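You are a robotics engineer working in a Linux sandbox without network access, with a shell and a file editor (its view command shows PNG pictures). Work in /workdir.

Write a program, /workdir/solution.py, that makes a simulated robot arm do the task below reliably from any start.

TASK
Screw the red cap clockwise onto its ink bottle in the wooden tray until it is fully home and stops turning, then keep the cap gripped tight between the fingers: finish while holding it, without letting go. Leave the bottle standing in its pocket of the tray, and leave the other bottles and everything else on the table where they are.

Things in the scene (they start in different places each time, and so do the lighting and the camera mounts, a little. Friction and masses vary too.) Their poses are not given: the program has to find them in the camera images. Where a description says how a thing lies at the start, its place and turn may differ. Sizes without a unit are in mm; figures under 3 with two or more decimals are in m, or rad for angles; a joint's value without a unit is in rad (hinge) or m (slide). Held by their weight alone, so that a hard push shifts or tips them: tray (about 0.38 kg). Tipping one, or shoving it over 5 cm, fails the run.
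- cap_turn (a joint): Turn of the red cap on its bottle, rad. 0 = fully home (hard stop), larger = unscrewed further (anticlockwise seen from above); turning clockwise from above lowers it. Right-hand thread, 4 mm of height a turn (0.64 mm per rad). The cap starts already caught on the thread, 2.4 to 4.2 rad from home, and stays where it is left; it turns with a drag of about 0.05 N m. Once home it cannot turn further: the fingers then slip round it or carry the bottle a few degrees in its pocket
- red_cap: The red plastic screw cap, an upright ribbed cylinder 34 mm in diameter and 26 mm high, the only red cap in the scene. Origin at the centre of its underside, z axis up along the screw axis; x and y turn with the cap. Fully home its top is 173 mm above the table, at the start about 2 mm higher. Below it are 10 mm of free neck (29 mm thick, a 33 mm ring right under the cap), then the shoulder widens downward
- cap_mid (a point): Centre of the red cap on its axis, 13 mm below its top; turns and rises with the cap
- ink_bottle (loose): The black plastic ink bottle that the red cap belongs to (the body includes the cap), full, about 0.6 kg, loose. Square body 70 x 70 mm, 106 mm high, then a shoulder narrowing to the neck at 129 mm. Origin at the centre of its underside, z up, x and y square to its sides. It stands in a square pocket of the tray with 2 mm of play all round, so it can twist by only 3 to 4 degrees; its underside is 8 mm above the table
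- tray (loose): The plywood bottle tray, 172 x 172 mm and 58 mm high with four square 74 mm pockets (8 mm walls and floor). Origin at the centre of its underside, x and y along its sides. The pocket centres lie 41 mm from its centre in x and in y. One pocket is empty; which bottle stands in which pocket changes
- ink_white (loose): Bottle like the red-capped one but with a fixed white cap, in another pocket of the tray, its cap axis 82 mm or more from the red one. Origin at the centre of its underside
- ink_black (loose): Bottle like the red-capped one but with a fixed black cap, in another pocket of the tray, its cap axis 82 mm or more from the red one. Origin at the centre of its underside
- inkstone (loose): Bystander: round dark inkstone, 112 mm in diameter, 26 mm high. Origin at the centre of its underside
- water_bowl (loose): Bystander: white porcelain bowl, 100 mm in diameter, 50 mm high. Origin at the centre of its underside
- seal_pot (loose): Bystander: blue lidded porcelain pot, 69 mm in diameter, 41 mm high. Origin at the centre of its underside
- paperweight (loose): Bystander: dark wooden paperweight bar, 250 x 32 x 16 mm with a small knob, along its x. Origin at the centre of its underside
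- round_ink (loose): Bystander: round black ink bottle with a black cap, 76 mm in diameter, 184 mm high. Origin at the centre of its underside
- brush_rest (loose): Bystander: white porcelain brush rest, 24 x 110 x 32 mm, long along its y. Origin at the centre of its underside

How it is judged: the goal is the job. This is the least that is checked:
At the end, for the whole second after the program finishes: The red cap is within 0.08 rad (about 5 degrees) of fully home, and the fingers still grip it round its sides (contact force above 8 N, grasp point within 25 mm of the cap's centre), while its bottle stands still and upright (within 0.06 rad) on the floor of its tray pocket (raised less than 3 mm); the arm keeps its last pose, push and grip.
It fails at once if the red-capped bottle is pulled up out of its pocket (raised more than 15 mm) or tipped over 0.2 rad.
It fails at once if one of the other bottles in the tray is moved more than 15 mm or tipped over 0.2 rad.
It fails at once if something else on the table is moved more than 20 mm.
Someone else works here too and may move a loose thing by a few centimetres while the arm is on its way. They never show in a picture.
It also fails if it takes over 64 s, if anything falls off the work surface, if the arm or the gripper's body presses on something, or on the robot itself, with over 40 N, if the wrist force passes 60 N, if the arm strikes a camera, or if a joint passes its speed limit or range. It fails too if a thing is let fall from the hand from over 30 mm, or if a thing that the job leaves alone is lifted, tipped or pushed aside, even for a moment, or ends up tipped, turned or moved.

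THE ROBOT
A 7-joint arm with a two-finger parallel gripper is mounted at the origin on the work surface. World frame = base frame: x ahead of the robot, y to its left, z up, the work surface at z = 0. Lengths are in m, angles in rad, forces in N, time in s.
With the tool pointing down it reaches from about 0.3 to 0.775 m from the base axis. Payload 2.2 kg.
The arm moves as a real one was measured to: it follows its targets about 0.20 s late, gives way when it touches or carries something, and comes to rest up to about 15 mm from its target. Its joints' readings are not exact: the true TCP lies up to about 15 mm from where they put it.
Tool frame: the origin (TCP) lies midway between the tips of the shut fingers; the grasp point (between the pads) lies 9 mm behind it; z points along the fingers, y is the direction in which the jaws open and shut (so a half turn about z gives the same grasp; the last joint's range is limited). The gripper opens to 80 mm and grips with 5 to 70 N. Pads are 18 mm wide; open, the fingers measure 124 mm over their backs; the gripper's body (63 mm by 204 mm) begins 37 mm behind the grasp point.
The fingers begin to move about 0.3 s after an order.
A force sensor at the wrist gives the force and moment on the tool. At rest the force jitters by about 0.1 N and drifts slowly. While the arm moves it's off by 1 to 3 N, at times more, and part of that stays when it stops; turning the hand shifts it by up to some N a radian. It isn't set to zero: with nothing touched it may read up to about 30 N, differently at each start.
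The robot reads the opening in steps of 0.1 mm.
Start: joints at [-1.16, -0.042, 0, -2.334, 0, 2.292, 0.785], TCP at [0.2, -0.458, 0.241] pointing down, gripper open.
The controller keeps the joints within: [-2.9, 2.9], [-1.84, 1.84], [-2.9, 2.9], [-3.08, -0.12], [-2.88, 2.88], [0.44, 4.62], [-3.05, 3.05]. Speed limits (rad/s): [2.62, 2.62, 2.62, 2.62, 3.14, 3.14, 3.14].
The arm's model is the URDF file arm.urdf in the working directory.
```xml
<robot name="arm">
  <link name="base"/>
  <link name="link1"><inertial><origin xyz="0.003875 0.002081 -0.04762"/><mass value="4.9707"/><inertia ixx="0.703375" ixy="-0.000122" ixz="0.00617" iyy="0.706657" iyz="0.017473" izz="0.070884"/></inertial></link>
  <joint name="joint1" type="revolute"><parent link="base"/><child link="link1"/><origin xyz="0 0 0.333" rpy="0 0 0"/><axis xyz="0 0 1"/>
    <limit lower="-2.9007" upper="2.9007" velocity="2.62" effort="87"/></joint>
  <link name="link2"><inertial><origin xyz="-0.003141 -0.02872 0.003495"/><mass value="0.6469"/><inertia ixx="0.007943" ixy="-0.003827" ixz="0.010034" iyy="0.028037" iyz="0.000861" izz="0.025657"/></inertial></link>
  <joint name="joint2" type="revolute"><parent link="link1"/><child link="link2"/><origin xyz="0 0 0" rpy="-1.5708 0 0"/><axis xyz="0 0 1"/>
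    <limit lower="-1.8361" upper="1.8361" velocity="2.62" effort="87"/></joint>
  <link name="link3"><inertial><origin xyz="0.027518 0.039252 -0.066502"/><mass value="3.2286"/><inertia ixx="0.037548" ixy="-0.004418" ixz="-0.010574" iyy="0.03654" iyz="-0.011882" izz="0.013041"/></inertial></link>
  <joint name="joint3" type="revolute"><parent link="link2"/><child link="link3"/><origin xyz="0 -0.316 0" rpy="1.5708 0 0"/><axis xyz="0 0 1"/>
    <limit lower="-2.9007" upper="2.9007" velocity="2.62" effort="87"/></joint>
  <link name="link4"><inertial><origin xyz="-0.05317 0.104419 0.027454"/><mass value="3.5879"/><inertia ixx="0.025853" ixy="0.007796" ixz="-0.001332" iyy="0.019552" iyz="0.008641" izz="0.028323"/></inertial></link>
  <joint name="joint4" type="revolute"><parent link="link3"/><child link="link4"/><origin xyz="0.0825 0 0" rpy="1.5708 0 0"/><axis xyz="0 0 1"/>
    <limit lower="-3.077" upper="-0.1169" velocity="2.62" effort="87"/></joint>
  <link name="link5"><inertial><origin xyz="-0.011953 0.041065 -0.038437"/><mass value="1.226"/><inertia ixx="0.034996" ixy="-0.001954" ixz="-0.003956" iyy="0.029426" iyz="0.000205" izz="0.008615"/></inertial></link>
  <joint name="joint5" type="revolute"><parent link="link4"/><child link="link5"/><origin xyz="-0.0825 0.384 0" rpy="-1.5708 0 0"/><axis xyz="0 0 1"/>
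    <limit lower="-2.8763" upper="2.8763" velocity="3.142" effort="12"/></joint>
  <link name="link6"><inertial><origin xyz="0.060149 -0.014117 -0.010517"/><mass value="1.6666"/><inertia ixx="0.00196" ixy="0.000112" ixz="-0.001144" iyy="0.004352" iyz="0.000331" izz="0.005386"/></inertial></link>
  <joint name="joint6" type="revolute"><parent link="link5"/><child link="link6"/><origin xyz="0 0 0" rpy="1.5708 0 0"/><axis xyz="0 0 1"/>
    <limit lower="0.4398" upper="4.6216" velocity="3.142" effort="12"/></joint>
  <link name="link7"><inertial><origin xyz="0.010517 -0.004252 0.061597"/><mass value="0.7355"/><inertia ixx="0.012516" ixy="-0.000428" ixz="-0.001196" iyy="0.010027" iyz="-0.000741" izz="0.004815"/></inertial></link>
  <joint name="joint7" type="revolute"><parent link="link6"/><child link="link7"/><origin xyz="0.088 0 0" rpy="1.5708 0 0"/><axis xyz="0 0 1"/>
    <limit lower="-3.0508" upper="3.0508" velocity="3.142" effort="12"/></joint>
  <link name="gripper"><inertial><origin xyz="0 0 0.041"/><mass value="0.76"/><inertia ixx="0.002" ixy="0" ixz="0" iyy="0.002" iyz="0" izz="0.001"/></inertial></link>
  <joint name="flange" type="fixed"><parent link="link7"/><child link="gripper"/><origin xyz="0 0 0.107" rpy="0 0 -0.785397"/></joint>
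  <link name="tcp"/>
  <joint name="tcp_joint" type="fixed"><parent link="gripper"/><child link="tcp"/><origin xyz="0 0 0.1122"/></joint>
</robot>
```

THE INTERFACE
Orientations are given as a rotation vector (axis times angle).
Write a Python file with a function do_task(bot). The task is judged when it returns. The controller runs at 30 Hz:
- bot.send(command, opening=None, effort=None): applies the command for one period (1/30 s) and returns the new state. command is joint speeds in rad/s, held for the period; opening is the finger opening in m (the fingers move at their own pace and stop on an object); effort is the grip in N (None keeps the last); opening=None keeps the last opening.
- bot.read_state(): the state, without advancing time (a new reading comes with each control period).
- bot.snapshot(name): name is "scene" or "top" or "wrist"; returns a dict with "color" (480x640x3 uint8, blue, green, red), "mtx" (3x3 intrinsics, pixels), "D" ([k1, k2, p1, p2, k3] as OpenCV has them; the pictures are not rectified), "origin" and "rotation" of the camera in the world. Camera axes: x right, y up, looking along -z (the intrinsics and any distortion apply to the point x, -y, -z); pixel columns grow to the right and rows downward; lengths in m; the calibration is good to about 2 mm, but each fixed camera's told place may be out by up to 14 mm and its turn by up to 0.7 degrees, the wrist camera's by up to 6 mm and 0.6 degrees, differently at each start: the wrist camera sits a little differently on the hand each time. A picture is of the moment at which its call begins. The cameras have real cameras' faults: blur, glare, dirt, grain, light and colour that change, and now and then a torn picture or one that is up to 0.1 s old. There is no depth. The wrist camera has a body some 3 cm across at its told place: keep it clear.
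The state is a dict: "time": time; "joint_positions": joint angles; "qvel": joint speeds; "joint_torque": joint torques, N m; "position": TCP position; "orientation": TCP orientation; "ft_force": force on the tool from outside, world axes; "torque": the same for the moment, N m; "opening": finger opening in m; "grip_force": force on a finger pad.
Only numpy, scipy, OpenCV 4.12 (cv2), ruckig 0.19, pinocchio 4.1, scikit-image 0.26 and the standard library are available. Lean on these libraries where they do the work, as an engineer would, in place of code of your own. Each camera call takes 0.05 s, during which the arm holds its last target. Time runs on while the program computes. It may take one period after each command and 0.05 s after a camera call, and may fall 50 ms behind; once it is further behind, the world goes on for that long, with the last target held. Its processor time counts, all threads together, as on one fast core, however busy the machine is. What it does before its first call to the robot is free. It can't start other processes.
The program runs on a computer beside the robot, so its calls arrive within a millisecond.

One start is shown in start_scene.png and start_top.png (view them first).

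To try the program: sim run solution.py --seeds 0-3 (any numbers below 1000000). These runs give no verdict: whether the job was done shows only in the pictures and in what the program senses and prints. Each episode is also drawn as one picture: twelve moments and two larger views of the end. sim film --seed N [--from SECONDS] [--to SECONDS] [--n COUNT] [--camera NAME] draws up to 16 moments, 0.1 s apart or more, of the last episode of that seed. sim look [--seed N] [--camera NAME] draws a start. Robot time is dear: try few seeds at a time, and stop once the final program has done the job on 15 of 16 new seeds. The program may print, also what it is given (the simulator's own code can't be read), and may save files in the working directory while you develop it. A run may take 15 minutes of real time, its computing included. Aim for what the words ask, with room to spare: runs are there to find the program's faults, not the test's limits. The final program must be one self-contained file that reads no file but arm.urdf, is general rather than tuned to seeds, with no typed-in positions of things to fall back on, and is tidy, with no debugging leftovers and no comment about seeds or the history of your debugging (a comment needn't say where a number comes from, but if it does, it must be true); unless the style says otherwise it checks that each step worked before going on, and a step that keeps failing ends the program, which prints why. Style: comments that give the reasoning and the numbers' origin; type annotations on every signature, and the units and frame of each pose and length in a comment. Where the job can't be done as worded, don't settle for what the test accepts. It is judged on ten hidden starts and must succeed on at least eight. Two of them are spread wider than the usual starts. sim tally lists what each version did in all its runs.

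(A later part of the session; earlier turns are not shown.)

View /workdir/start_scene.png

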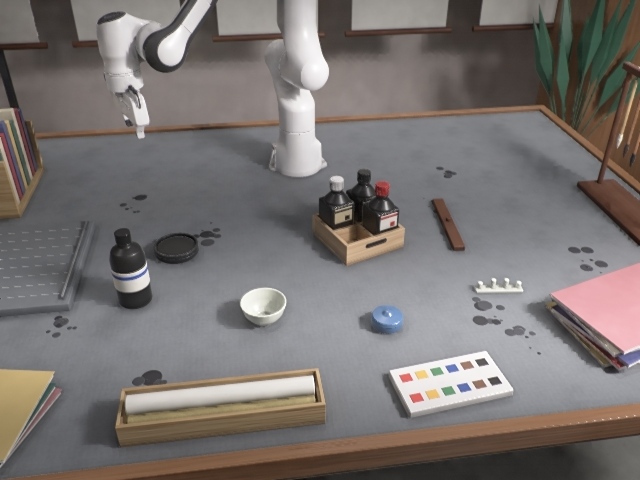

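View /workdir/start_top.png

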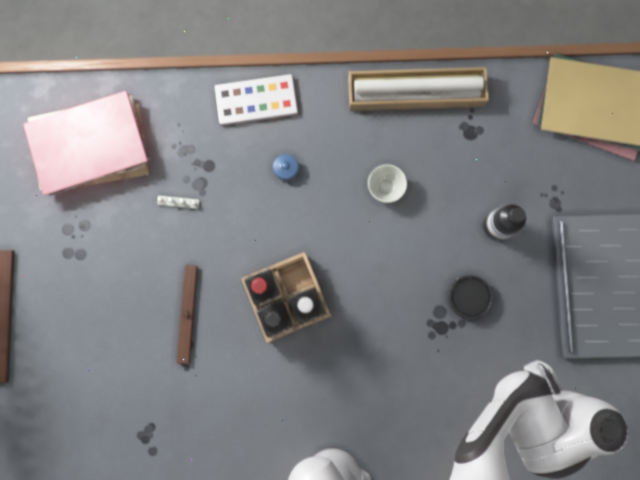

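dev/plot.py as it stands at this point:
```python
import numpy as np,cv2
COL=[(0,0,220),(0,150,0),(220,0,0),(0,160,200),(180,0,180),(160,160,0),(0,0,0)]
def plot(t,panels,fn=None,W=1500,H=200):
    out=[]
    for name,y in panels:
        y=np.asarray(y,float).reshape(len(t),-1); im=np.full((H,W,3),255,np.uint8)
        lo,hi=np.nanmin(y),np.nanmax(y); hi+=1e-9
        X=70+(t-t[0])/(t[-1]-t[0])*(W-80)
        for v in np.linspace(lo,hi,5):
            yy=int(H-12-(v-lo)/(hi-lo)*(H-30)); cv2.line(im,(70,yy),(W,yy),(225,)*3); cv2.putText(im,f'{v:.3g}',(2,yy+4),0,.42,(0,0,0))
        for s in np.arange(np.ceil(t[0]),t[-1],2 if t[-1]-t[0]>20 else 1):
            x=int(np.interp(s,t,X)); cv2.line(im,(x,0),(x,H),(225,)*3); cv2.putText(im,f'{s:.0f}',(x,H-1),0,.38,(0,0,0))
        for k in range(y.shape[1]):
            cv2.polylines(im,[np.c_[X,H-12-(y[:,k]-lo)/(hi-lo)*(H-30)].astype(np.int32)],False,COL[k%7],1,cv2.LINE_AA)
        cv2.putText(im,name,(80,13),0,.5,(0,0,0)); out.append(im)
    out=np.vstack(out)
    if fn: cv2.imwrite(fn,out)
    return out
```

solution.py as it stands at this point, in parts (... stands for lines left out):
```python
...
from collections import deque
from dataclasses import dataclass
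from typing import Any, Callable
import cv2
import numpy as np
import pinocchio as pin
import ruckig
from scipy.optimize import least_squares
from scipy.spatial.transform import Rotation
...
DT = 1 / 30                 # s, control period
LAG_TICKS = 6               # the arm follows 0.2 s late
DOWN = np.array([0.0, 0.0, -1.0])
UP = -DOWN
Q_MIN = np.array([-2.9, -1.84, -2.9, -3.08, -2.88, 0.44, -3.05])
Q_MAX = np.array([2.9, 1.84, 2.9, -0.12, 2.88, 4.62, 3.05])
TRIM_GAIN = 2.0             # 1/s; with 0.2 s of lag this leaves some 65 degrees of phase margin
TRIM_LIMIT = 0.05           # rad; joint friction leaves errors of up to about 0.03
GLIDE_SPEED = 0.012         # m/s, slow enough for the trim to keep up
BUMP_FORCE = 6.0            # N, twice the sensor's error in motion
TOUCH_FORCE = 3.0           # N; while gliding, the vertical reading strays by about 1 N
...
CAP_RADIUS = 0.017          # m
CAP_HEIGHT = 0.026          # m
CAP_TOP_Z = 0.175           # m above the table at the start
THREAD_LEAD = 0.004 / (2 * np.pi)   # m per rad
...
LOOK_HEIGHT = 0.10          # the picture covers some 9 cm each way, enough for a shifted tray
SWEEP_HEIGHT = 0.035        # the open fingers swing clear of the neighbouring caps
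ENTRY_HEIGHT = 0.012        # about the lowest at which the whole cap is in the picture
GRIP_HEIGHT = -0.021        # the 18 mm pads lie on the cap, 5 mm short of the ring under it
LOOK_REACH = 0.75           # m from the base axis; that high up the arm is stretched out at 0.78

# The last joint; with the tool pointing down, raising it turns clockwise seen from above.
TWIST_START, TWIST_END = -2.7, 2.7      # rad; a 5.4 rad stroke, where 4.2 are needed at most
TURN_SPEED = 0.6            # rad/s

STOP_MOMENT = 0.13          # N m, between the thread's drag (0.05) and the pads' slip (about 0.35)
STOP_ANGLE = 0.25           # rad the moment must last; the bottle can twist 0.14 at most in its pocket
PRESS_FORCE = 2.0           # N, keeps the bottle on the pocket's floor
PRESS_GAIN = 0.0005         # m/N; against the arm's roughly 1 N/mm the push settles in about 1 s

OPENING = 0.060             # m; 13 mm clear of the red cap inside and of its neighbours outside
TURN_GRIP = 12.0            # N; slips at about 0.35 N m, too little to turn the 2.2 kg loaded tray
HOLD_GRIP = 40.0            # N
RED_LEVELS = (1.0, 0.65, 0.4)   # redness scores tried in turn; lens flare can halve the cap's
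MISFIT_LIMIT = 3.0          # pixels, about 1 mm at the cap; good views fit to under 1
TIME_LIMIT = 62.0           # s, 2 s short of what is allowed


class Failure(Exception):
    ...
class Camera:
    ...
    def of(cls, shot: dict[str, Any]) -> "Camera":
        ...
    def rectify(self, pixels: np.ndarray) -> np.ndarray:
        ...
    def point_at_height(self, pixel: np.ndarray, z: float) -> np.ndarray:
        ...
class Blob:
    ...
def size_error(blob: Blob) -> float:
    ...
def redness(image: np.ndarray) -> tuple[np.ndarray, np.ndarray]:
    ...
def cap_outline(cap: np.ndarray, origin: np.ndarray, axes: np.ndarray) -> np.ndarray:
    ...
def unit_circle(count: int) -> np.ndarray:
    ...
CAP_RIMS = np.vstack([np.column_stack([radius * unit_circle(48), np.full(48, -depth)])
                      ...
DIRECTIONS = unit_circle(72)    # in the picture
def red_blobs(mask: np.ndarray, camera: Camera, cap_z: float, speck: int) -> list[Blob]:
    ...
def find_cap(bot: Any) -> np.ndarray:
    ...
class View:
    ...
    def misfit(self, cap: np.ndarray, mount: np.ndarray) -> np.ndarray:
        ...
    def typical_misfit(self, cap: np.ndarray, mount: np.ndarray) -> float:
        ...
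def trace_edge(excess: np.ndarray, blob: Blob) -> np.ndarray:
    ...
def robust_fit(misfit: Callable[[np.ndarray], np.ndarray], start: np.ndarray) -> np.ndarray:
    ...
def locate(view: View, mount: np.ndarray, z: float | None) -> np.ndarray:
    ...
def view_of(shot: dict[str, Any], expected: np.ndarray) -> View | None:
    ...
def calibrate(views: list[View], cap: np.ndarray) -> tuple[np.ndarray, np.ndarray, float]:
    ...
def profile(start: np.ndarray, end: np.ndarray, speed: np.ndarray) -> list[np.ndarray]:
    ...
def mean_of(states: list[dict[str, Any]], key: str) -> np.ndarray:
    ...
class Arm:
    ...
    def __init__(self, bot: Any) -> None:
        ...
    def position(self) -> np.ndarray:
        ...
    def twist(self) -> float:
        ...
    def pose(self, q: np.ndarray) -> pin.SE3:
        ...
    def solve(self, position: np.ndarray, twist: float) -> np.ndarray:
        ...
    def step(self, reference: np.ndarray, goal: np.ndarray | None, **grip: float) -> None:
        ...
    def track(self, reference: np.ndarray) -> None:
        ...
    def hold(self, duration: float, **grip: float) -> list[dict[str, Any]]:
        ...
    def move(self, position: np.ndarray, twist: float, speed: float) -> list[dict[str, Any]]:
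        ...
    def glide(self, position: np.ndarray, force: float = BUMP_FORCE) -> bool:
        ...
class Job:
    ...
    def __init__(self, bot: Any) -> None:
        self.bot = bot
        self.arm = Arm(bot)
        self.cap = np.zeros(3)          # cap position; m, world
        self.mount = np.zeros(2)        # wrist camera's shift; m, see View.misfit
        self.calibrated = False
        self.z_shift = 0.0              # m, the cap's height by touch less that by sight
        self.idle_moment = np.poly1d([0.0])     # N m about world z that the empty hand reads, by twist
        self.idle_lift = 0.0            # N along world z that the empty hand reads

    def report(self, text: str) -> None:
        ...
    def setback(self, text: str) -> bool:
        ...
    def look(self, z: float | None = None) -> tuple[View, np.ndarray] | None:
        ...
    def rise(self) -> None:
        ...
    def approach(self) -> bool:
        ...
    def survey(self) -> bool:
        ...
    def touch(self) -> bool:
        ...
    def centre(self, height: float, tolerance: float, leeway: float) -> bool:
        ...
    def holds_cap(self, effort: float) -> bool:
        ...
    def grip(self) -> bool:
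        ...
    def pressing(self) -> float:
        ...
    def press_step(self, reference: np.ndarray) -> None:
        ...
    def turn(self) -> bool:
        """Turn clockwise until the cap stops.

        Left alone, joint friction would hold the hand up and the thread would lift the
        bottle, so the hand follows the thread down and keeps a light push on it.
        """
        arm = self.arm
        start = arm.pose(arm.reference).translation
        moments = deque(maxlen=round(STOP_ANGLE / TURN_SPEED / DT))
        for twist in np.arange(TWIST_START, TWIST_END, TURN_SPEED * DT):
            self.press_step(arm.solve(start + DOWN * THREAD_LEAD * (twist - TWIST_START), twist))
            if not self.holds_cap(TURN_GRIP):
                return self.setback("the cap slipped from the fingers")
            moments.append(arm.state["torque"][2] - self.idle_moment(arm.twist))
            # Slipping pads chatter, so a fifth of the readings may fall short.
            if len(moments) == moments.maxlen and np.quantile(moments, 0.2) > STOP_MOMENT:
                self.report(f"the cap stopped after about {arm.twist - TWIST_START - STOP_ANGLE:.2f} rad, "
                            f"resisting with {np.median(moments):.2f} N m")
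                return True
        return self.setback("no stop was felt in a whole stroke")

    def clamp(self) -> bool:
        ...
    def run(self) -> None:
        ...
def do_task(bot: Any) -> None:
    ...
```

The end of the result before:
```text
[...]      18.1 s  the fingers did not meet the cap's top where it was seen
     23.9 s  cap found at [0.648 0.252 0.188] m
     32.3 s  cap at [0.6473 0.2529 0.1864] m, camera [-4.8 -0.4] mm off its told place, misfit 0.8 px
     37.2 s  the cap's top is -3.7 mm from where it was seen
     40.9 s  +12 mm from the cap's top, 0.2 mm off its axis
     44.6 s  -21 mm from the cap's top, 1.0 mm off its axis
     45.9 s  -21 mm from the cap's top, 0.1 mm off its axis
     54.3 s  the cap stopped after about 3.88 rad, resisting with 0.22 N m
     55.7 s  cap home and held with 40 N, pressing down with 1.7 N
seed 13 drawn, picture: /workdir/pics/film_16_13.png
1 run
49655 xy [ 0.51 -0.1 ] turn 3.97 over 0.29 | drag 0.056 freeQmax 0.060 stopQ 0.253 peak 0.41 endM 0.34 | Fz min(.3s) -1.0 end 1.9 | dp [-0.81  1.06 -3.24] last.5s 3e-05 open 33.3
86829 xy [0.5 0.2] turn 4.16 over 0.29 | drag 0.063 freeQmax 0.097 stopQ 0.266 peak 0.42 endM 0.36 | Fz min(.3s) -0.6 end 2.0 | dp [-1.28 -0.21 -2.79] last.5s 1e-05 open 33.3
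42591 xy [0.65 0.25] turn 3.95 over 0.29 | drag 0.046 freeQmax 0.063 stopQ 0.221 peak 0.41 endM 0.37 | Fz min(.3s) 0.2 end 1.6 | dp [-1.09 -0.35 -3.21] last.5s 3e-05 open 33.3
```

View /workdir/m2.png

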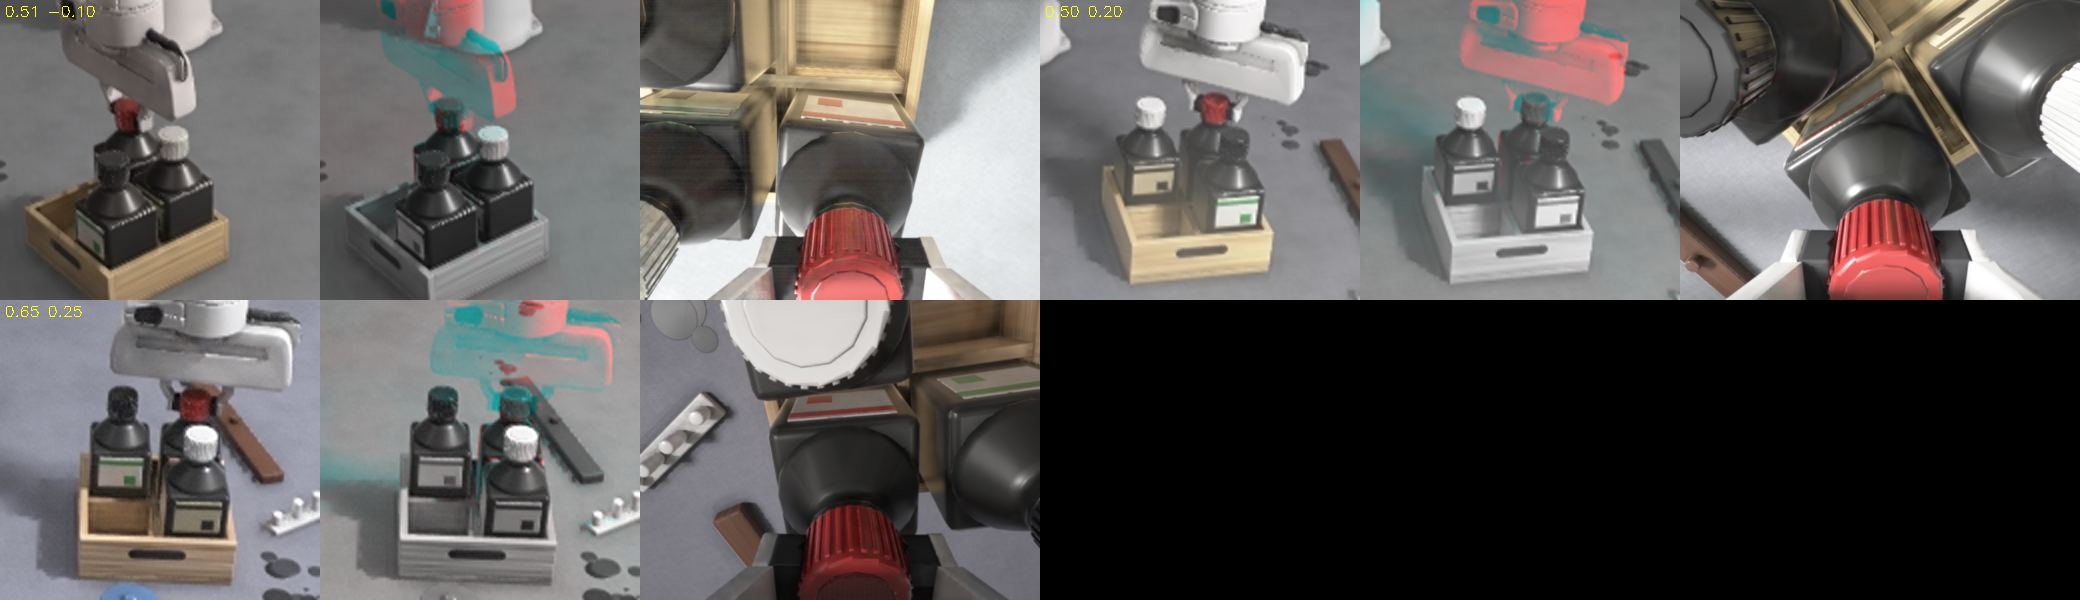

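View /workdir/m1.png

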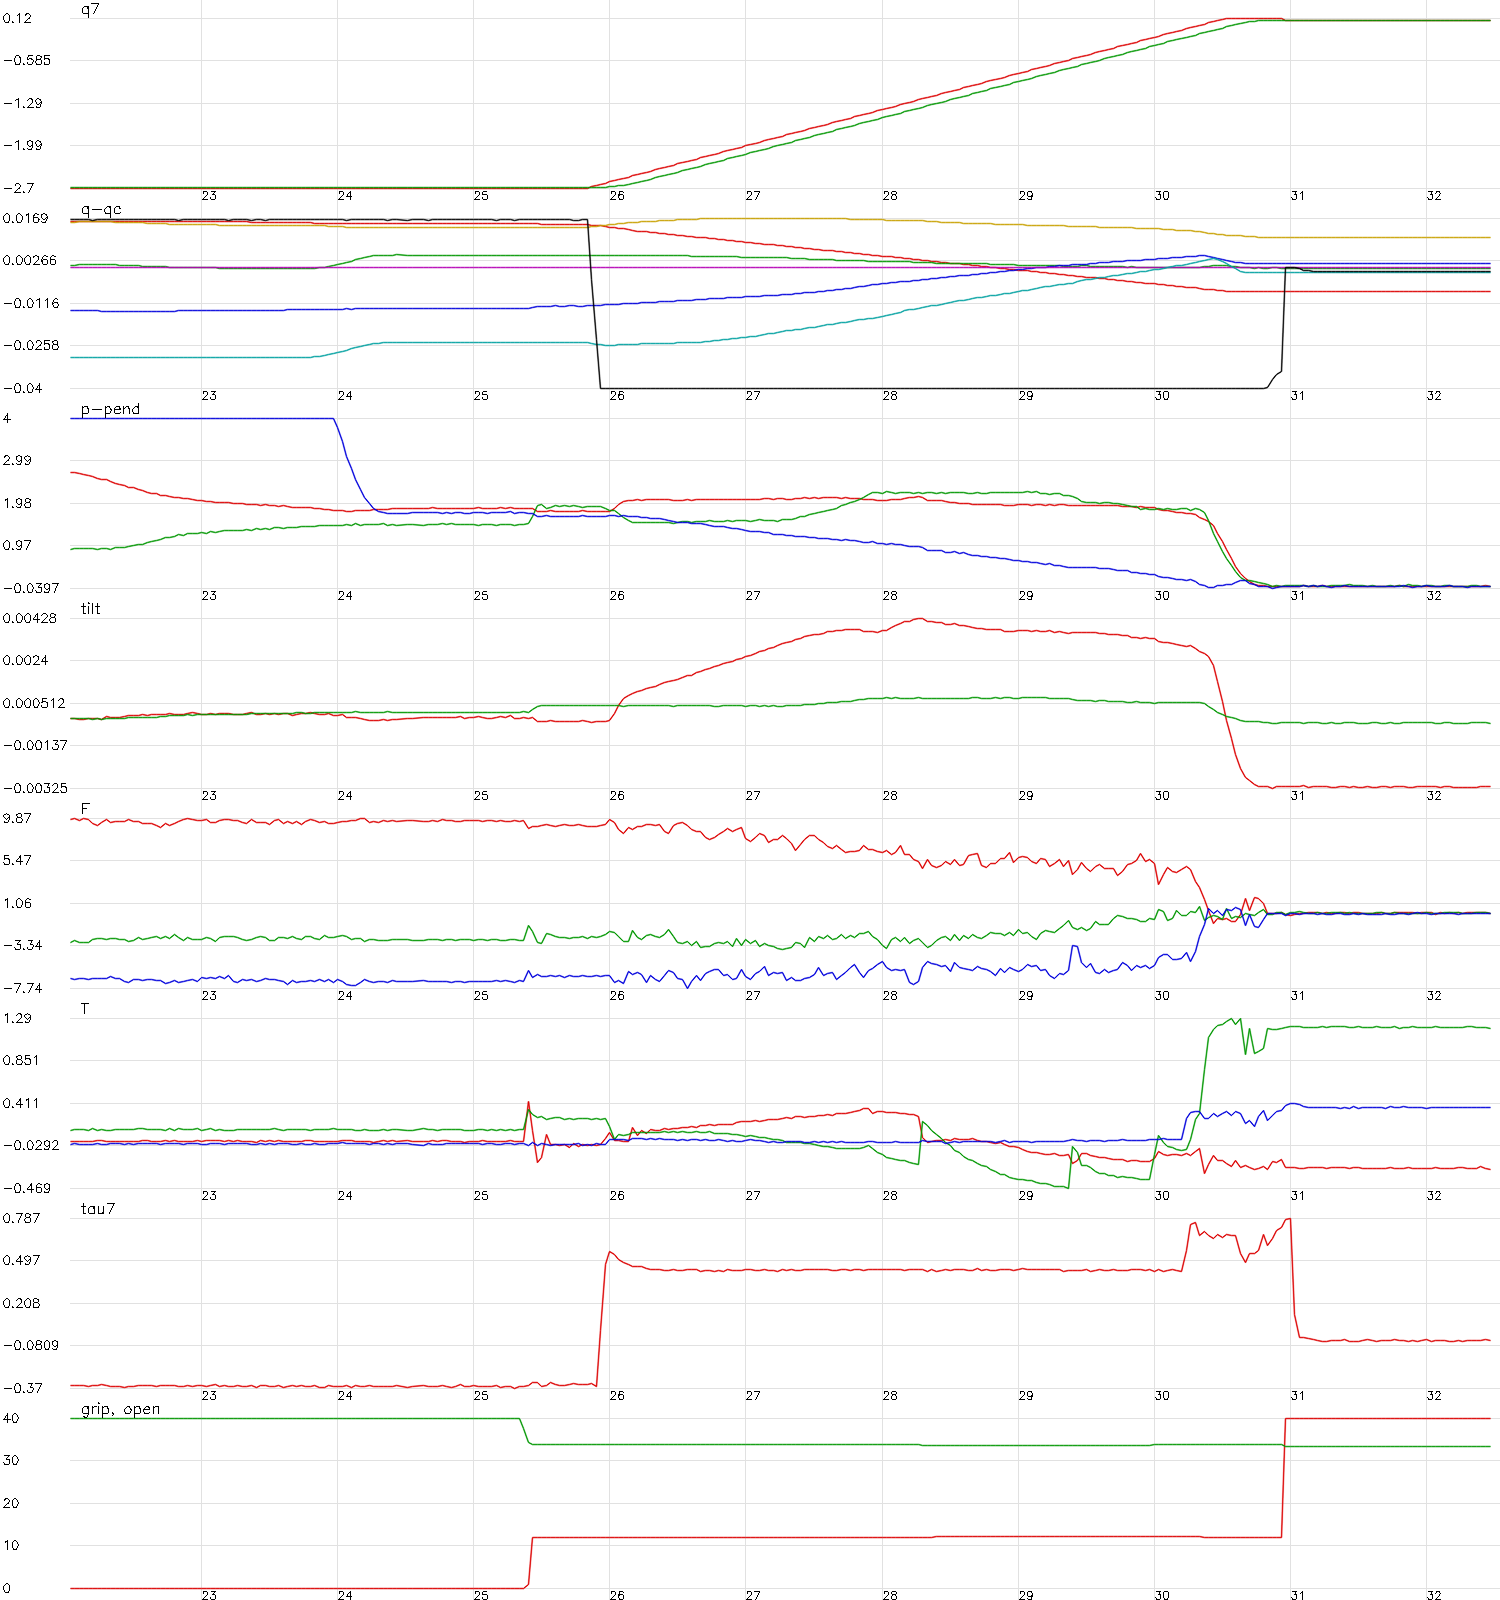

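```bash
cd /workdir; cat > dev/a7.py <<'E'
import pickle,sys,glob; sys.path.insert(0,'.'); sys.path.insert(0,'dev')
import numpy as np
from plot import plot
M=[];U=[]
for f in sorted(glob.glob('logs/run_*'))[3:]:
    L,S=pickle.load(open(f,'rb')); g=lambda k:np.array([s[k] for _,s in L])
    qc=np.array([a for a,_ in L])[:,6]; q=g('joint_positions')[:,6]; gf=g('grip_force'); T=g('torque')[:,2]; op=g('opening')
    e=np.where(qc>2.69)[0][-1]; a=e-30; b=e+np.argmax(qc[e:]<-2.69)+12
    P=np.poly1d(np.polyfit(q[a:b],T[a:b],6)); m=T-P(q)
    on=np.where((gf>8)&(gf<30)&(op>.03))[0]; i0,i1=on[0],on[-1]; tau=g('joint_torque')[:,6]; base=np.median(tau[i0+40:i0+100]); h=i0+40+np.argmax(tau[i0+40:]>base+.08)
    qs=np.array([np.quantile(m[i-12:i],.2) for i in range(i0+30,h)])
    print(f[-9:-4],'free Q min %.3f max %.3f | stop Q %.3f | tau7 free dev %.3f stop Q %.3f'%(qs.min(),qs.max(),np.quantile(m[h:h+12],.2),np.abs(tau[i0+40:h-2]-base).max(),np.quantile(tau[h:h+12],.2)-base))
E
python3 dev/a7.py
```

```text
57860 free Q min 0.026 max 0.063 | stop Q 0.311 | tau7 free dev 0.013 stop Q 0.255
60581 free Q min 0.009 max 0.048 | stop Q 0.233 | tau7 free dev 0.015 stop Q 0.227
61954 free Q min 0.035 max 0.064 | stop Q 0.286 | tau7 free dev 0.017 stop Q 0.193
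51089 free Q min 0.033 max 0.066 | stop Q 0.270 | tau7 free dev 0.010 stop Q 0.230
54410 free Q min 0.018 max 0.062 | stop Q 0.212 | tau7 free dev 0.012 stop Q 0.216
54676 free Q min 0.042 max 0.065 | stop Q 0.242 | tau7 free dev 0.014 stop Q 0.202
55892 free Q min 0.033 max 0.064 | stop Q 0.274 | tau7 free dev 0.015 stop Q 0.215
84260 free Q min 0.023 max 0.062 | stop Q 0.283 | tau7 free dev 0.011 stop Q 0.221
88553 free Q min 0.025 max 0.053 | stop Q 0.267 | tau7 free dev 0.017 stop Q 0.230
49655 free Q min 0.031 max 0.061 | stop Q 0.245 | tau7 free dev 0.013 stop Q 0.258
86829 free Q min 0.029 max 0.099 | stop Q 0.231 | tau7 free dev 0.019 stop Q 0.191
42591 free Q min 0.021 max 0.077 | stop Q 0.202 | tau7 free dev 0.013 stop Q 0.151
```

```bash
cd /workdir; cat > dev/ed7.py <<'E'
s=open('solution.py').read()
def rep(a,b):
    global s
    assert a in s,a
    s=s.replace(a,b)
a=s.index("STOP_MOMENT ="); b=s.index("PRESS_FORCE =")
s=s[:a]+'''STOP_MOMENT = 0.11          # N m at the wrist; the thread drags with 0.05, the pads slip at about 0.3
STOP_STEP = 0.07            # N m rise in the last joint's torque, which otherwise wanders by 0.02
STOP_ANGLE = 0.25           # rad that both must last; the bottle can twist 0.14 at most in its pocket
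'''+s[b:]
rep("slips at about 0.35 N m","slips at about 0.3 N m")
a=s.index("        moments = deque("); b=s.index('''                self.report(f"the cap stopped''')
s=s[:a]+'''        window = round(STOP_ANGLE / TURN_SPEED / DT)
        loads = []      # N m: the moment at the wrist, the last joint's torque
        for twist in np.arange(TWIST_START, TWIST_END, TURN_SPEED * DT):
            self.press_step(arm.solve(start + DOWN * THREAD_LEAD * (twist - TWIST_START), twist))
            if not self.holds_cap(TURN_GRIP):
                return self.setback("the cap slipped from the fingers")
            loads.append((arm.state["torque"][2] - self.idle_moment(arm.twist),
                          arm.state["joint_torque"][6]))
            if len(loads) < 2 * window:     # the joint is still getting up to speed
                continue
            # Slipping pads chatter, so a fifth of the readings may fall short.
            moment, torque = np.quantile(loads[-window:], 0.2, axis=0)
            self.free_torque = min(self.free_torque, torque)
            if moment > STOP_MOMENT and torque > self.free_torque + STOP_STEP:
'''+s[b:]
rep("{np.median(moments):.2f}","{moment:.2f}")
rep('''        self.idle_lift = 0.0 ''','''        self.free_torque = np.inf       # N m that the last joint needs while the cap still turns
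        self.idle_lift = 0.0 ''')
open('solution.py','w').write(s)
E
python3 dev/ed7.py; cat solution.py; awk 'length>105' solution.py
```

```text
"""Screw the red cap home on its ink bottle and finish holding it.

1. The fixed cameras find the cap to a centimetre or two.
2. The wrist camera views it from all round, by turning the last joint. That gives the
   cap's place and the camera's true mount, so the hand's axis can be put on the cap's.
   A light touch on the cap's top gives its height.
3. The fingers take the cap lightly and the last joint turns it in one stroke. The light
   grip is a clutch: at the stop it slips before it can turn the tray.
4. Once the wrist feels that stop, the grip is tightened and held.

Units are m, rad, N, N m and s. "World" is the base frame as the joint readings give it;
the readings' error is common to the hand and the wrist camera, so near the cap it cancels.
"""
from collections import deque
from dataclasses import dataclass
from typing import Any, Callable

import cv2
import numpy as np
import pinocchio as pin
import ruckig
from scipy.optimize import least_squares
from scipy.spatial.transform import Rotation

# The robot.
DT = 1 / 30                 # s, control period
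LAG_TICKS = 6               # the arm follows 0.2 s late
DOWN = np.array([0.0, 0.0, -1.0])
UP = -DOWN
Q_MIN = np.array([-2.9, -1.84, -2.9, -3.08, -2.88, 0.44, -3.05])
Q_MAX = np.array([2.9, 1.84, 2.9, -0.12, 2.88, 4.62, 3.05])
TRIM_GAIN = 2.0             # 1/s; with 0.2 s of lag this leaves some 65 degrees of phase margin
TRIM_LIMIT = 0.05           # rad; joint friction leaves errors of up to about 0.03
GLIDE_SPEED = 0.012         # m/s, slow enough for the trim to keep up
BUMP_FORCE = 6.0            # N, twice the sensor's error in motion
TOUCH_FORCE = 3.0           # N; while gliding, the vertical reading strays by about 1 N

# The cap. A "cap position" is the centre of its top face, in m, world frame.
CAP_RADIUS = 0.017          # m
CAP_HEIGHT = 0.026          # m
CAP_TOP_Z = 0.175           # m above the table at the start
THREAD_LEAD = 0.004 / (2 * np.pi)   # m per rad

# Heights of the TCP over the cap's top, m.
LOOK_HEIGHT = 0.10          # the picture covers some 9 cm each way, enough for a shifted tray
SWEEP_HEIGHT = 0.035        # the open fingers swing clear of the neighbouring caps
ENTRY_HEIGHT = 0.012        # about the lowest at which the whole cap is in the picture
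GRIP_HEIGHT = -0.021        # the 18 mm pads lie on the cap, 5 mm short of the ring under it
LOOK_REACH = 0.75           # m from the base axis; that high up the arm is stretched out at 0.78

# The last joint; with the tool pointing down, raising it turns clockwise seen from above.
TWIST_START, TWIST_END = -2.7, 2.7      # rad; a 5.4 rad stroke, where 4.2 are needed at most
TURN_SPEED = 0.6            # rad/s

STOP_MOMENT = 0.11          # N m at the wrist; the thread drags with 0.05, the pads slip at about 0.3
STOP_STEP = 0.07            # N m rise in the last joint's torque, which otherwise wanders by 0.02
STOP_ANGLE = 0.25           # rad that both must last; the bottle can twist 0.14 at most in its pocket
PRESS_FORCE = 2.0           # N, keeps the bottle on the pocket's floor
PRESS_GAIN = 0.0005         # m/N; against the arm's roughly 1 N/mm the push settles in about 1 s

OPENING = 0.060             # m; 13 mm clear of the red cap inside and of its neighbours outside
TURN_GRIP = 12.0            # N; slips at about 0.3 N m, too little to turn the 2.2 kg loaded tray
HOLD_GRIP = 40.0            # N
RED_LEVELS = (1.0, 0.65, 0.4)   # redness scores tried in turn; lens flare can halve the cap's
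MISFIT_LIMIT = 3.0          # pixels, about 1 mm at the cap; good views fit to under 1
TIME_LIMIT = 62.0           # s, 2 s short of what is allowed


class Failure(Exception):
    """A step did not work and cannot be put right."""


# ---------------------------------------------------------------- vision

@dataclass
class Camera:
    """A pinhole camera in OpenCV's axes (x right, y down, z ahead)."""
    mtx: np.ndarray
    dist: np.ndarray
    origin: np.ndarray      # m, world
    axes: np.ndarray        # 3x3, camera to world

    @classmethod
    def of(cls, shot: dict[str, Any]) -> "Camera":
        axes = Rotation.from_rotvec(shot["rotation"]).as_matrix() @ np.diag([1.0, -1.0, -1.0])
        return cls(np.asarray(shot["mtx"], float), np.asarray(shot["D"], float),
                   np.asarray(shot["origin"], float), axes)

    def rectify(self, pixels: np.ndarray) -> np.ndarray:
        """Pixels (n x 2) to undistorted points on the plane at unit depth."""
        return cv2.undistortPoints(np.asarray(pixels, float).reshape(-1, 1, 2),
                                   self.mtx, self.dist).reshape(-1, 2)

    def point_at_height(self, pixel: np.ndarray, z: float) -> np.ndarray:
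        """Where a pixel's ray meets the level z (m, world)."""
        ray = self.axes @ np.append(self.rectify(pixel)[0], 1.0)
        return self.origin + ray * (z - self.origin[2]) / ray[2]


@dataclass
class Blob:
    """A red patch that could be the cap."""
    centre: np.ndarray      # pixels
    radius: float           # pixels, of a disc of the cap's area there
    position: np.ndarray    # cap position if it is the cap; m, world
    size: float             # its area over the area the cap would have there


def size_error(blob: Blob) -> float:
    return abs(np.log(blob.size))


def redness(image: np.ndarray) -> tuple[np.ndarray, np.ndarray]:
    """A BGR picture's excess of red in grey levels, and that as a score: over 1 is cap-red."""
    smooth = cv2.GaussianBlur(image.astype(np.float32), (0, 0), 1.0)
    # The grey table fills most of each picture, so the median shows the light's colour.
    grey = np.median(smooth[::8, ::8].reshape(-1, 3), axis=0) + 1.0
    blue, green, red = cv2.split(smooth * np.clip(grey.mean() / grey, 0.85, 1.2))
    excess = np.maximum(red - green - np.abs(green - blue), 0.0)    # wood's yellow counts against it
    # In shade the cap is told by its saturation (the 20 keeps grain out). Glare adds
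    # white, which lowers the saturation but leaves the excess.
    return excess, excess / np.minimum(0.27 * (red + 20.0), 45.0)


def cap_outline(cap: np.ndarray, origin: np.ndarray, axes: np.ndarray) -> np.ndarray:
    """The cap's rims as a camera (origin, axes: world) sees them, on the plane at unit depth."""
    local = (cap + CAP_RIMS - origin) @ axes
    return local[:, :2] / local[:, 2:]


def unit_circle(count: int) -> np.ndarray:
    angles = np.linspace(0.0, 2 * np.pi, count, endpoint=False)
    return np.column_stack([np.cos(angles), np.sin(angles)])


# m, world axes, from the cap position: the top's edge and the two ends of the ribs.
# The radii and the ribs' start were fitted to wrist pictures.
CAP_RIMS = np.vstack([np.column_stack([radius * unit_circle(48), np.full(48, -depth)])
                      for radius, depth in ((0.0155, 0.0), (0.0172, 0.003), (0.0172, CAP_HEIGHT))])
DIRECTIONS = unit_circle(72)    # in the picture


def red_blobs(mask: np.ndarray, camera: Camera, cap_z: float, speck: int) -> list[Blob]:
    """Red patches of about the size of a cap whose top is at cap_z (m, world), best first.

    Red marks narrower than speck pixels (the label's print) are wiped off beforehand.
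    """
    kernel = cv2.getStructuringElement(cv2.MORPH_ELLIPSE, (speck, speck))
    mask = cv2.morphologyEx(mask.astype(np.uint8), cv2.MORPH_OPEN, kernel)
    blobs = []
    for contour in cv2.findContours(mask, cv2.RETR_EXTERNAL, cv2.CHAIN_APPROX_SIMPLE)[0]:
        hull = cv2.convexHull(contour)      # the hull bridges glare and dirt on the cap
        moments = cv2.moments(hull)
        if moments["m00"] < 20:
            continue
        centre = np.array([moments["m10"], moments["m01"]]) / moments["m00"]
        position = camera.point_at_height(centre, cap_z - CAP_HEIGHT / 2) + UP * CAP_HEIGHT / 2
        if (position - camera.origin) @ camera.axes[:, 2] < 2 * CAP_HEIGHT:
            continue
        outline = cap_outline(position, camera.origin, camera.axes) * camera.mtx[0, 0]
        area = cv2.contourArea(cv2.convexHull(outline.astype(np.float32)))
        size = moments["m00"] / area
        if 0.4 < size < 1.7:
            blobs.append(Blob(centre, np.sqrt(area / np.pi), position, size))
    return sorted(blobs, key=size_error)


def find_cap(bot: Any) -> np.ndarray:
    """Rough cap position (m, world) from the fixed cameras."""
    lone = []
    for level in RED_LEVELS * 2:        # twice through, in case a picture was torn
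        seen = []
        for name in ("top", "scene"):
            shot = bot.snapshot(name)
            blobs = red_blobs(redness(shot["color"])[1] > level, Camera.of(shot), CAP_TOP_Z, 3)
            seen.append([b for b in blobs if 0.25 < np.hypot(*b.position[:2]) < 0.8])
        # Only a thing at the cap's height lands on the same spot from both cameras; a flat
        # red thing is put some 25 cm apart. Their mounts' errors account for up to 10 cm.
        pairs = [(float(np.linalg.norm(a.position - b.position)), a)
                 for a in seen[0] for b in seen[1]]
        if pairs:
            gap, blob = min(pairs, key=lambda pair: pair[0])
            if gap < 0.10:
                return blob.position
        lone += seen[0] + seen[1]
    if not lone:
        raise Failure("neither fixed camera sees the red cap")
    # Hidden from one camera: take the likeliest patch, the wrist camera will check it.
    return min(lone, key=size_error).position


@dataclass
class View:
    """The cap's outline in one wrist picture."""
    camera: Camera          # as told
    edge: np.ndarray        # points of the outline, on the plane at unit depth
    guess: np.ndarray       # rough cap position; m, world

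    def misfit(self, cap: np.ndarray, mount: np.ndarray) -> np.ndarray:
        """Pixels between the outline seen and that of a cap at cap (m, world).

        mount is the camera's shift from its told place (m), square to the hand's axis:
        along the picture's rows, and across them.
        """
        axes = self.camera.axes
        origin = self.camera.origin + mount[0] * axes[:, 0] + mount[1] * np.cross(DOWN, axes[:, 0])
        # The outline is convex: a point lies outside it by the most it overreaches in any direction.
        reach = (cap_outline(cap, origin, axes) @ DIRECTIONS.T).max(axis=0)
        return (self.edge @ DIRECTIONS.T - reach).max(axis=1) * self.camera.mtx[0, 0]

    def typical_misfit(self, cap: np.ndarray, mount: np.ndarray) -> float:
        """The median size of the misfit, pixels."""
        return float(np.median(np.abs(self.misfit(cap, mount))))


def trace_edge(excess: np.ndarray, blob: Blob) -> np.ndarray:
    """Pixels (n x 2) at which the red ends, on rays from the blob's centre."""
    radii = np.arange(0.5 * blob.radius, 1.6 * blob.radius)
    rays = (blob.centre + DIRECTIONS[:, None, :] * radii[None, :, None]).astype(np.float32)
    profiles = cv2.remap(excess, rays, None, cv2.INTER_LINEAR, borderMode=cv2.BORDER_REPLICATE)
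    half = 4        # pixels, half the width of a blurred edge
    points = []
    for direction, profile in zip(DIRECTIONS, profiles):
        # Red outside counts double, so that the step from lit top to shaded side loses.
        step = profile[:-2 * half] - 2 * profile[2 * half:]
        start = int(step.argmax())
        if step[start] < 10:
            continue
        # The middle of the fall does not shift with blur or brightness.
        fall = np.maximum(-np.diff(profile[start:start + 2 * half + 1]), 0.0) ** 2
        radius = radii[start] + 0.5 + np.average(np.arange(2 * half), weights=fall)
        points.append(blob.centre + direction * radius)
    return np.reshape(points, (-1, 2))


def robust_fit(misfit: Callable[[np.ndarray], np.ndarray], start: np.ndarray) -> np.ndarray:
    """The lengths (m) that best cancel misfit (pixels), paying little heed to stray points."""
    for loss in ("soft_l1", "cauchy"):      # the first finds the valley, the second drops outliers
        start = least_squares(misfit, start, loss=loss, x_scale=0.001, ftol=1e-4, max_nfev=30).x
    return start


def locate(view: View, mount: np.ndarray, z: float | None) -> np.ndarray:
    """Cap position (m, world) from one view, at height z (m, world) if that is known.

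    Otherwise the cap's size in the picture gives its distance.
    """
    if z is None:
        return robust_fit(lambda cap: view.misfit(cap, mount), view.guess)
    return np.append(robust_fit(lambda xy: view.misfit(np.append(xy, z), mount), view.guess[:2]), z)


def view_of(shot: dict[str, Any], expected: np.ndarray) -> View | None:
    """A red thing with the cap's outline in a wrist picture, near expected (m, world)."""
    camera = Camera.of(shot)
    excess, score = redness(shot["color"])
    as_told = np.zeros(2)
    for level in RED_LEVELS:
        for blob in red_blobs(score > level, camera, expected[2], 9):
            edge = trace_edge(excess, blob)
            if len(edge) < len(DIRECTIONS) / 2:
                continue
            view = View(camera, camera.rectify(edge), blob.position)
            cap = view.guess = locate(view, as_told, None)
            # Sideways the cap may have been moved; its height is off by the robot's errors only.
            if (view.typical_misfit(cap, as_told) < MISFIT_LIMIT
                    and np.all(np.abs(cap - expected) < [0.12, 0.12, 0.03])):
                return view
    return None


def calibrate(views: list[View], cap: np.ndarray) -> tuple[np.ndarray, np.ndarray, float]:
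    """Cap position (m, world), camera mount error and the worst view's median misfit (pixels).

    A mount error turns with the hand while the cap stays put, so views from all round tell
    the two apart. Only the error along the hand's axis stays unknown (6 mm at most).
    """
    x = robust_fit(lambda x: np.concatenate([v.misfit(x[:3], x[3:]) for v in views]),
                   np.append(cap, np.zeros(2)))
    return x[:3], x[3:], max(v.typical_misfit(x[:3], x[3:]) for v in views)


# ---------------------------------------------------------------- motion

def profile(start: np.ndarray, end: np.ndarray, speed: np.ndarray) -> list[np.ndarray]:
    """A smooth straight path from rest to rest, a point a period; speed limits each coordinate."""
    plan = ruckig.InputParameter(len(start))
    plan.current_position = start.tolist()
    plan.target_position = end.tolist()
    plan.max_velocity = speed.tolist()
    plan.max_acceleration = (3 * speed).tolist()
    plan.max_jerk = (20 * speed).tolist()
    plan.synchronization = ruckig.Synchronization.Phase
    path = ruckig.Trajectory(len(start))
    ruckig.Ruckig(len(start)).calculate(plan, path)
    times = np.minimum(np.arange(DT, path.duration + DT, DT), path.duration)
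    return [np.array(path.at_time(t)[0]) for t in times]


def mean_of(states: list[dict[str, Any]], key: str) -> np.ndarray:
    return np.mean([state[key] for state in states], axis=0)


class Arm:
    """Moves the arm with the tool pointing down.

    Joint friction stops the arm several mm short of a target, so an integrator (the trim)
< truncated lines 308-333 >
...ts q; m, world."""
        pin.framesForwardKinematics(self.model, self.data, q)
        return self.data.oMf[self.tcp].copy()

    def solve(self, position: np.ndarray, twist: float) -> np.ndarray:
        """Joints that put the TCP at position (m, world), pointing down."""
        q = self.reference.copy()
        q[2], q[6] = 0.0, twist
        free = [0, 1, 3, 4, 5]      # the elbow stays upright; the hand's turn is given
        for _ in range(60):
            jacobian = pin.computeFrameJacobian(self.model, self.data, q, self.tcp,
                                                pin.LOCAL_WORLD_ALIGNED)
            pose = self.pose(q)
            error = np.append(position - pose.translation, np.cross(pose.rotation[:, 2], DOWN)[:2])
            if np.abs(error).max() < 1e-5:
                if np.all((q > Q_MIN + 0.05) & (q < Q_MAX - 0.05)):
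                    return q
                break
            change = np.linalg.lstsq(jacobian[:5, free], error, rcond=1e-3)[0]
            q[free] += change * min(1.0, 0.2 / np.abs(change).max())
        raise Failure(f"{np.round(position, 3)} is out of reach")

    def step(self, reference: np.ndarray, goal: np.ndarray | None, **grip: float) -> None:
        """Command the joint reference for one period, and trim towards the joints goal, if any."""
        if self.state["time"] > TIME_LIMIT:
            raise Failure("out of time")
        if goal is not None:
            # The last joint is left out: it must be free to stall on the cap's stop.
            error = (goal - self.state["joint_positions"])[:6]
            self.trim[:6] = np.clip(self.trim[:6] + TRIM_GAIN * DT * error, -TRIM_LIMIT, TRIM_LIMIT)
        self.reference = reference
        self.past.append(reference)
        command = reference + self.trim
        self.state = self.bot.send((command - self.command) / DT, **grip)
        self.command = command

    def track(self, reference: np.ndarray) -> None:
        """One trimmed period. The goal is the reference of 0.2 s ago, so lag is not integrated."""
        self.step(reference, self.past[0])

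    def hold(self, duration: float, **grip: float) -> list[dict[str, Any]]:
        """Keep the command as it is; returns the states met."""
        states = []
        for _ in range(round(duration / DT)):
            self.step(self.reference, None, **grip)
            states.append(self.state)
        return states

    def move(self, position: np.ndarray, twist: float, speed: float) -> list[dict[str, Any]]:
        """A quick, untrimmed joint move (speed in rad/s) to a TCP position (m, world).

        Returns the states met, up to the arm's coming to rest.
        """
        states = []
        limits = np.array([speed] * 6 + [2.0])      # the last joint may do 3.14 rad/s
        for q in profile(self.reference, self.solve(position, twist), limits):
            self.step(q, None)
            states.append(self.state)
        return states + self.hold(0.4)

    def glide(self, position: np.ndarray, force: float = BUMP_FORCE) -> bool:
        """A slow, straight, trimmed move to a TCP position (m, world).

        Breaks off and returns False once something pushes on the hand with force (N).
        """
        rest = mean_of(self.hold(0.1), "ft_force")
        start = self.pose(self.reference).translation
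        points = profile(start, position, np.full(3, GLIDE_SPEED))
        close = pushed = 0
        for point in points + [position] * round(2.5 / DT):     # up to 2.5 s more to settle
            self.track(self.solve(point, self.reference[6]))
            pushed = pushed + 1 if np.linalg.norm(self.state["ft_force"] - rest) > force else 0
            if pushed > 2:      # a spike of noise is shorter
                return False
            error = np.abs(self.position - position)
            close = close + 1 if np.all(error < [0.0005, 0.0005, 0.0015]) else 0
            if close > LAG_TICKS:
                break
        self.hold(0.2)
        return True


# ---------------------------------------------------------------- the job

class Job:
    """The steps of the task. One that returns False has said why and may be tried again."""

    def __init__(self, bot: Any) -> None:
        self.bot = bot
        self.arm = Arm(bot)
        self.cap = np.zeros(3)          # cap position; m, world
        self.mount = np.zeros(2)        # wrist camera's shift; m, see View.misfit
        self.calibrated = False
        self.z_shift = 0.0              # m, the cap's height by touch less that by sight
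        self.idle_moment = np.poly1d([0.0])     # N m about world z that the empty hand reads, by twist
        self.free_torque = np.inf       # N m that the last joint needs while the cap still turns
        self.idle_lift = 0.0            # N along world z that the empty hand reads

    def report(self, text: str) -> None:
        print(f"{self.arm.state['time']:5.1f} s  {text}")

    def setback(self, text: str) -> bool:
        self.report(text)
        return False

    def look(self, z: float | None = None) -> tuple[View, np.ndarray] | None:
        """A wrist view of the cap and its position (m, world); z as for locate.

        A torn or stale picture is told by its not agreeing with another one.
        """
        found = []
        for _ in range(5):
            view = view_of(self.bot.snapshot("wrist"), self.cap)
            if view is not None:
                cap = locate(view, self.mount, z)
                if view.typical_misfit(cap, self.mount) < MISFIT_LIMIT:
                    for other in found:
                        if np.linalg.norm((cap - other)[:2]) < 0.001:
                            return view, (cap + other) / 2
                    found.append(cap)
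            self.arm.hold(2 * DT)
        return None

    def rise(self) -> None:
        """Go straight up to the height at which the hand clears everything."""
        above = np.append(self.arm.position[:2], CAP_TOP_Z + LOOK_HEIGHT)
        self.arm.move(above, self.arm.reference[6], 0.6)

    def approach(self) -> bool:
        """Bring the hand high over the cap and find the cap with the wrist camera."""
        self.rise()
        above = self.cap + UP * LOOK_HEIGHT
        above[:2] *= min(1.0, LOOK_REACH / np.hypot(*above[:2]))
        self.arm.move(above, TWIST_START if self.calibrated else TWIST_END, 1.0)
        seen = self.look(self.cap[2] if self.calibrated else None)
        if seen is None:
            self.cap[:2] = find_cap(self.bot)[:2]
            return self.setback("the wrist camera does not see the cap; asked the fixed ones again")
        self.cap = seen[1]
        self.report(f"cap found at {np.round(self.cap, 3)} m")
        return True

    def survey(self) -> bool:
        """Calibrate camera and moment sensor while winding the hand back for the stroke."""
        views, states = [], []
        for twist in np.linspace(TWIST_END, TWIST_START, 5):
            states += self.arm.move(self.cap + UP * SWEEP_HEIGHT, twist, 0.4)
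            seen = self.look()
            if seen is None:
                continue
            view, cap = seen
            # The mount's error shifts it by 16 mm at most; more, and someone has moved the tray.
            if np.linalg.norm((cap - self.cap)[:2]) > 0.018:
                self.report(f"the cap has moved to {np.round(cap, 3)} m")
                self.cap, views = cap, []
            views.append(view)
        if len(views) < 3:      # three span nearly half a turn
            return self.setback("too few good views of the cap")
        cap, mount, misfit = calibrate(views, self.cap)
        if misfit > MISFIT_LIMIT:
            return self.setback(f"the views of the cap disagree by {misfit:.1f} px: it was moved")
        self.cap, self.mount = cap, mount
        # The sensor's zero swings by some 0.3 N m over the stroke, smoothly and repeatably.
        self.idle_moment = np.poly1d(np.polyfit([s["joint_positions"][6] for s in states],
                                                [s["torque"][2] for s in states], 6))
        self.report(f"cap at {np.round(cap, 4)} m, camera {np.round(mount * 1000, 1)} mm off "
                    f"its told place, misfit {misfit:.1f} px")
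        return True

    def touch(self) -> bool:
        """Feel the cap's top with the shut fingers, for the height that sight cannot settle."""
        arm = self.arm
        arm.hold(DT, opening=0.0)
        arm.move(self.cap + UP * 0.022, TWIST_START, 0.4)
        touched = not arm.glide(self.cap + DOWN * 0.015, TOUCH_FORCE)
        z_shift = float(arm.position[2] - self.cap[2])
        arm.move(arm.position + UP * 0.025, TWIST_START, 0.4)
        arm.hold(DT, opening=OPENING)
        if not touched or abs(z_shift) > 0.013:     # 6 mm for the camera, as much again for sight
            return self.setback("the fingers did not meet the cap's top where it was seen")
        self.z_shift, self.calibrated = z_shift, True
        self.report(f"the cap's top is {z_shift * 1000:+.1f} mm from where it was seen")
        return True

    def centre(self, height: float, tolerance: float, leeway: float) -> bool:
        """Put the hand's axis within tolerance (m) of the cap's, the TCP height (m) over its top.

        leeway (m) is the largest sideways correction that is safe at that height.
        """
        for slack in (1.0, 1.5, 2.0):       # sticking joints may not manage the first tolerance
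            if not self.arm.glide(self.cap + UP * (height + self.z_shift)):
                return self.setback("the hand touched something on the way down")
            seen = self.look(self.cap[2])
            if seen is None:
                return self.setback("lost sight of the cap")
            self.cap = seen[1]
            offset = float(np.linalg.norm((self.cap - self.arm.position)[:2]))
            self.report(f"{height * 1000:+.0f} mm from the cap's top, {offset * 1000:.1f} mm off its axis")
            if offset < slack * tolerance:
                return True
            if offset > leeway:
                return self.setback("the cap was moved")
        return self.setback("the hand does not settle on the cap's axis")

    def holds_cap(self, effort: float) -> bool:
        """Whether the fingers press with effort (N) on something as thick as the cap."""
        state = self.arm.state
        return abs(state["opening"] - 2 * CAP_RADIUS) < 0.003 and state["grip_force"] > 0.7 * effort

    def grip(self) -> bool:
        self.idle_lift = float(mean_of(self.arm.hold(0.2), "ft_force")[2])
        self.arm.hold(1.0, opening=0.0, effort=TURN_GRIP)
        if not self.holds_cap(TURN_GRIP):
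            return self.setback(f"the fingers shut to {self.arm.state['opening'] * 1000:.1f} mm, not on the cap")
        return True

    def pressing(self) -> float:
        """How hard the hand presses down on the cap, N; negative if it carries the bottle."""
        return float(self.arm.state["ft_force"][2]) - self.idle_lift

    def press_step(self, reference: np.ndarray) -> None:
        """One period in which the trim keeps the hand on the cap's axis and pressing lightly."""
        z = self.arm.position[2] - PRESS_GAIN * (PRESS_FORCE - self.pressing())
        self.arm.step(reference, self.arm.solve(np.append(self.cap[:2], z), reference[6]))

    def turn(self) -> bool:
        """Turn clockwise until the cap stops.

        Left alone, joint friction would hold the hand up and the thread would lift the
        bottle, so the hand follows the thread down and keeps a light push on it.
        """
        arm = self.arm
        start = arm.pose(arm.reference).translation
        window = round(STOP_ANGLE / TURN_SPEED / DT)
        loads = []      # N m: the moment at the wrist, the last joint's torque
        for twist in np.arange(TWIST_START, TWIST_END, TURN_SPEED * DT):
            self.press_step(arm.solve(start + DOWN * THREAD_LEAD * (twist - TWIST_START), twist))
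            if not self.holds_cap(TURN_GRIP):
                return self.setback("the cap slipped from the fingers")
            loads.append((arm.state["torque"][2] - self.idle_moment(arm.twist),
                          arm.state["joint_torque"][6]))
            if len(loads) < 2 * window:     # the joint is still getting up to speed
                continue
            # Slipping pads chatter, so a fifth of the readings may fall short.
            moment, torque = np.quantile(loads[-window:], 0.2, axis=0)
            self.free_torque = min(self.free_torque, torque)
            if moment > STOP_MOMENT and torque > self.free_torque + STOP_STEP:
                self.report(f"the cap stopped after about {arm.twist - TWIST_START - STOP_ANGLE:.2f} rad, "
                            f"resisting with {moment:.2f} N m")
                return True
        return self.setback("no stop was felt in a whole stroke")

    def clamp(self) -> bool:
        """Take the twist off the wrist, so that the tray is not strained, and grip tight."""
        arm = self.arm
        arm.hold(0.4)
        relaxed = np.append(arm.reference[:6], arm.twist)
        arm.step(relaxed, None, effort=HOLD_GRIP)
        arm.hold(1.0)
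        if not self.holds_cap(HOLD_GRIP):
            return self.setback("the tight grip did not take")
        for _ in range(6):
            if self.pressing() > 0.0:       # the pocket's floor bears the whole bottle
                break
            for _ in range(round(0.5 / DT)):
                self.press_step(relaxed)
            arm.hold(0.3)
        else:
            return self.setback("the bottle hangs from the hand")
        self.report(f"cap home and held with {arm.state['grip_force']:.0f} N, "
                    f"pressing down with {self.pressing():.1f} N")
        return True

    def run(self) -> None:
        self.cap = find_cap(self.bot)
        self.arm.hold(DT, opening=OPENING, effort=TURN_GRIP)
        for _ in range(4):
            if (self.approach() and (self.calibrated or (self.survey() and self.touch()))
                    and self.centre(ENTRY_HEIGHT, tolerance=0.003, leeway=0.05)
                    # Half the play that the bottle has in its pocket.
                    and self.centre(GRIP_HEIGHT, tolerance=0.001, leeway=0.008)
                    and self.grip() and self.turn() and self.clamp()):
                return
            self.arm.hold(0.8, opening=OPENING, effort=TURN_GRIP)
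        raise Failure("four tries did not get the cap home, for the reasons above")


def do_task(bot: Any) -> None:
    try:
        Job(bot).run()
    except Failure as failure:
        print(f"gave up: {failure}")
            self.report(f"{height * 1000:+.0f} mm from the cap's top, {offset * 1000:.1f} mm off its axis")
            return self.setback(f"the fingers shut to {self.arm.state['opening'] * 1000:.1f} mm, not on the cap")
                self.report(f"the cap stopped after about {arm.twist - TWIST_START - STOP_ANGLE:.2f} rad, "
```

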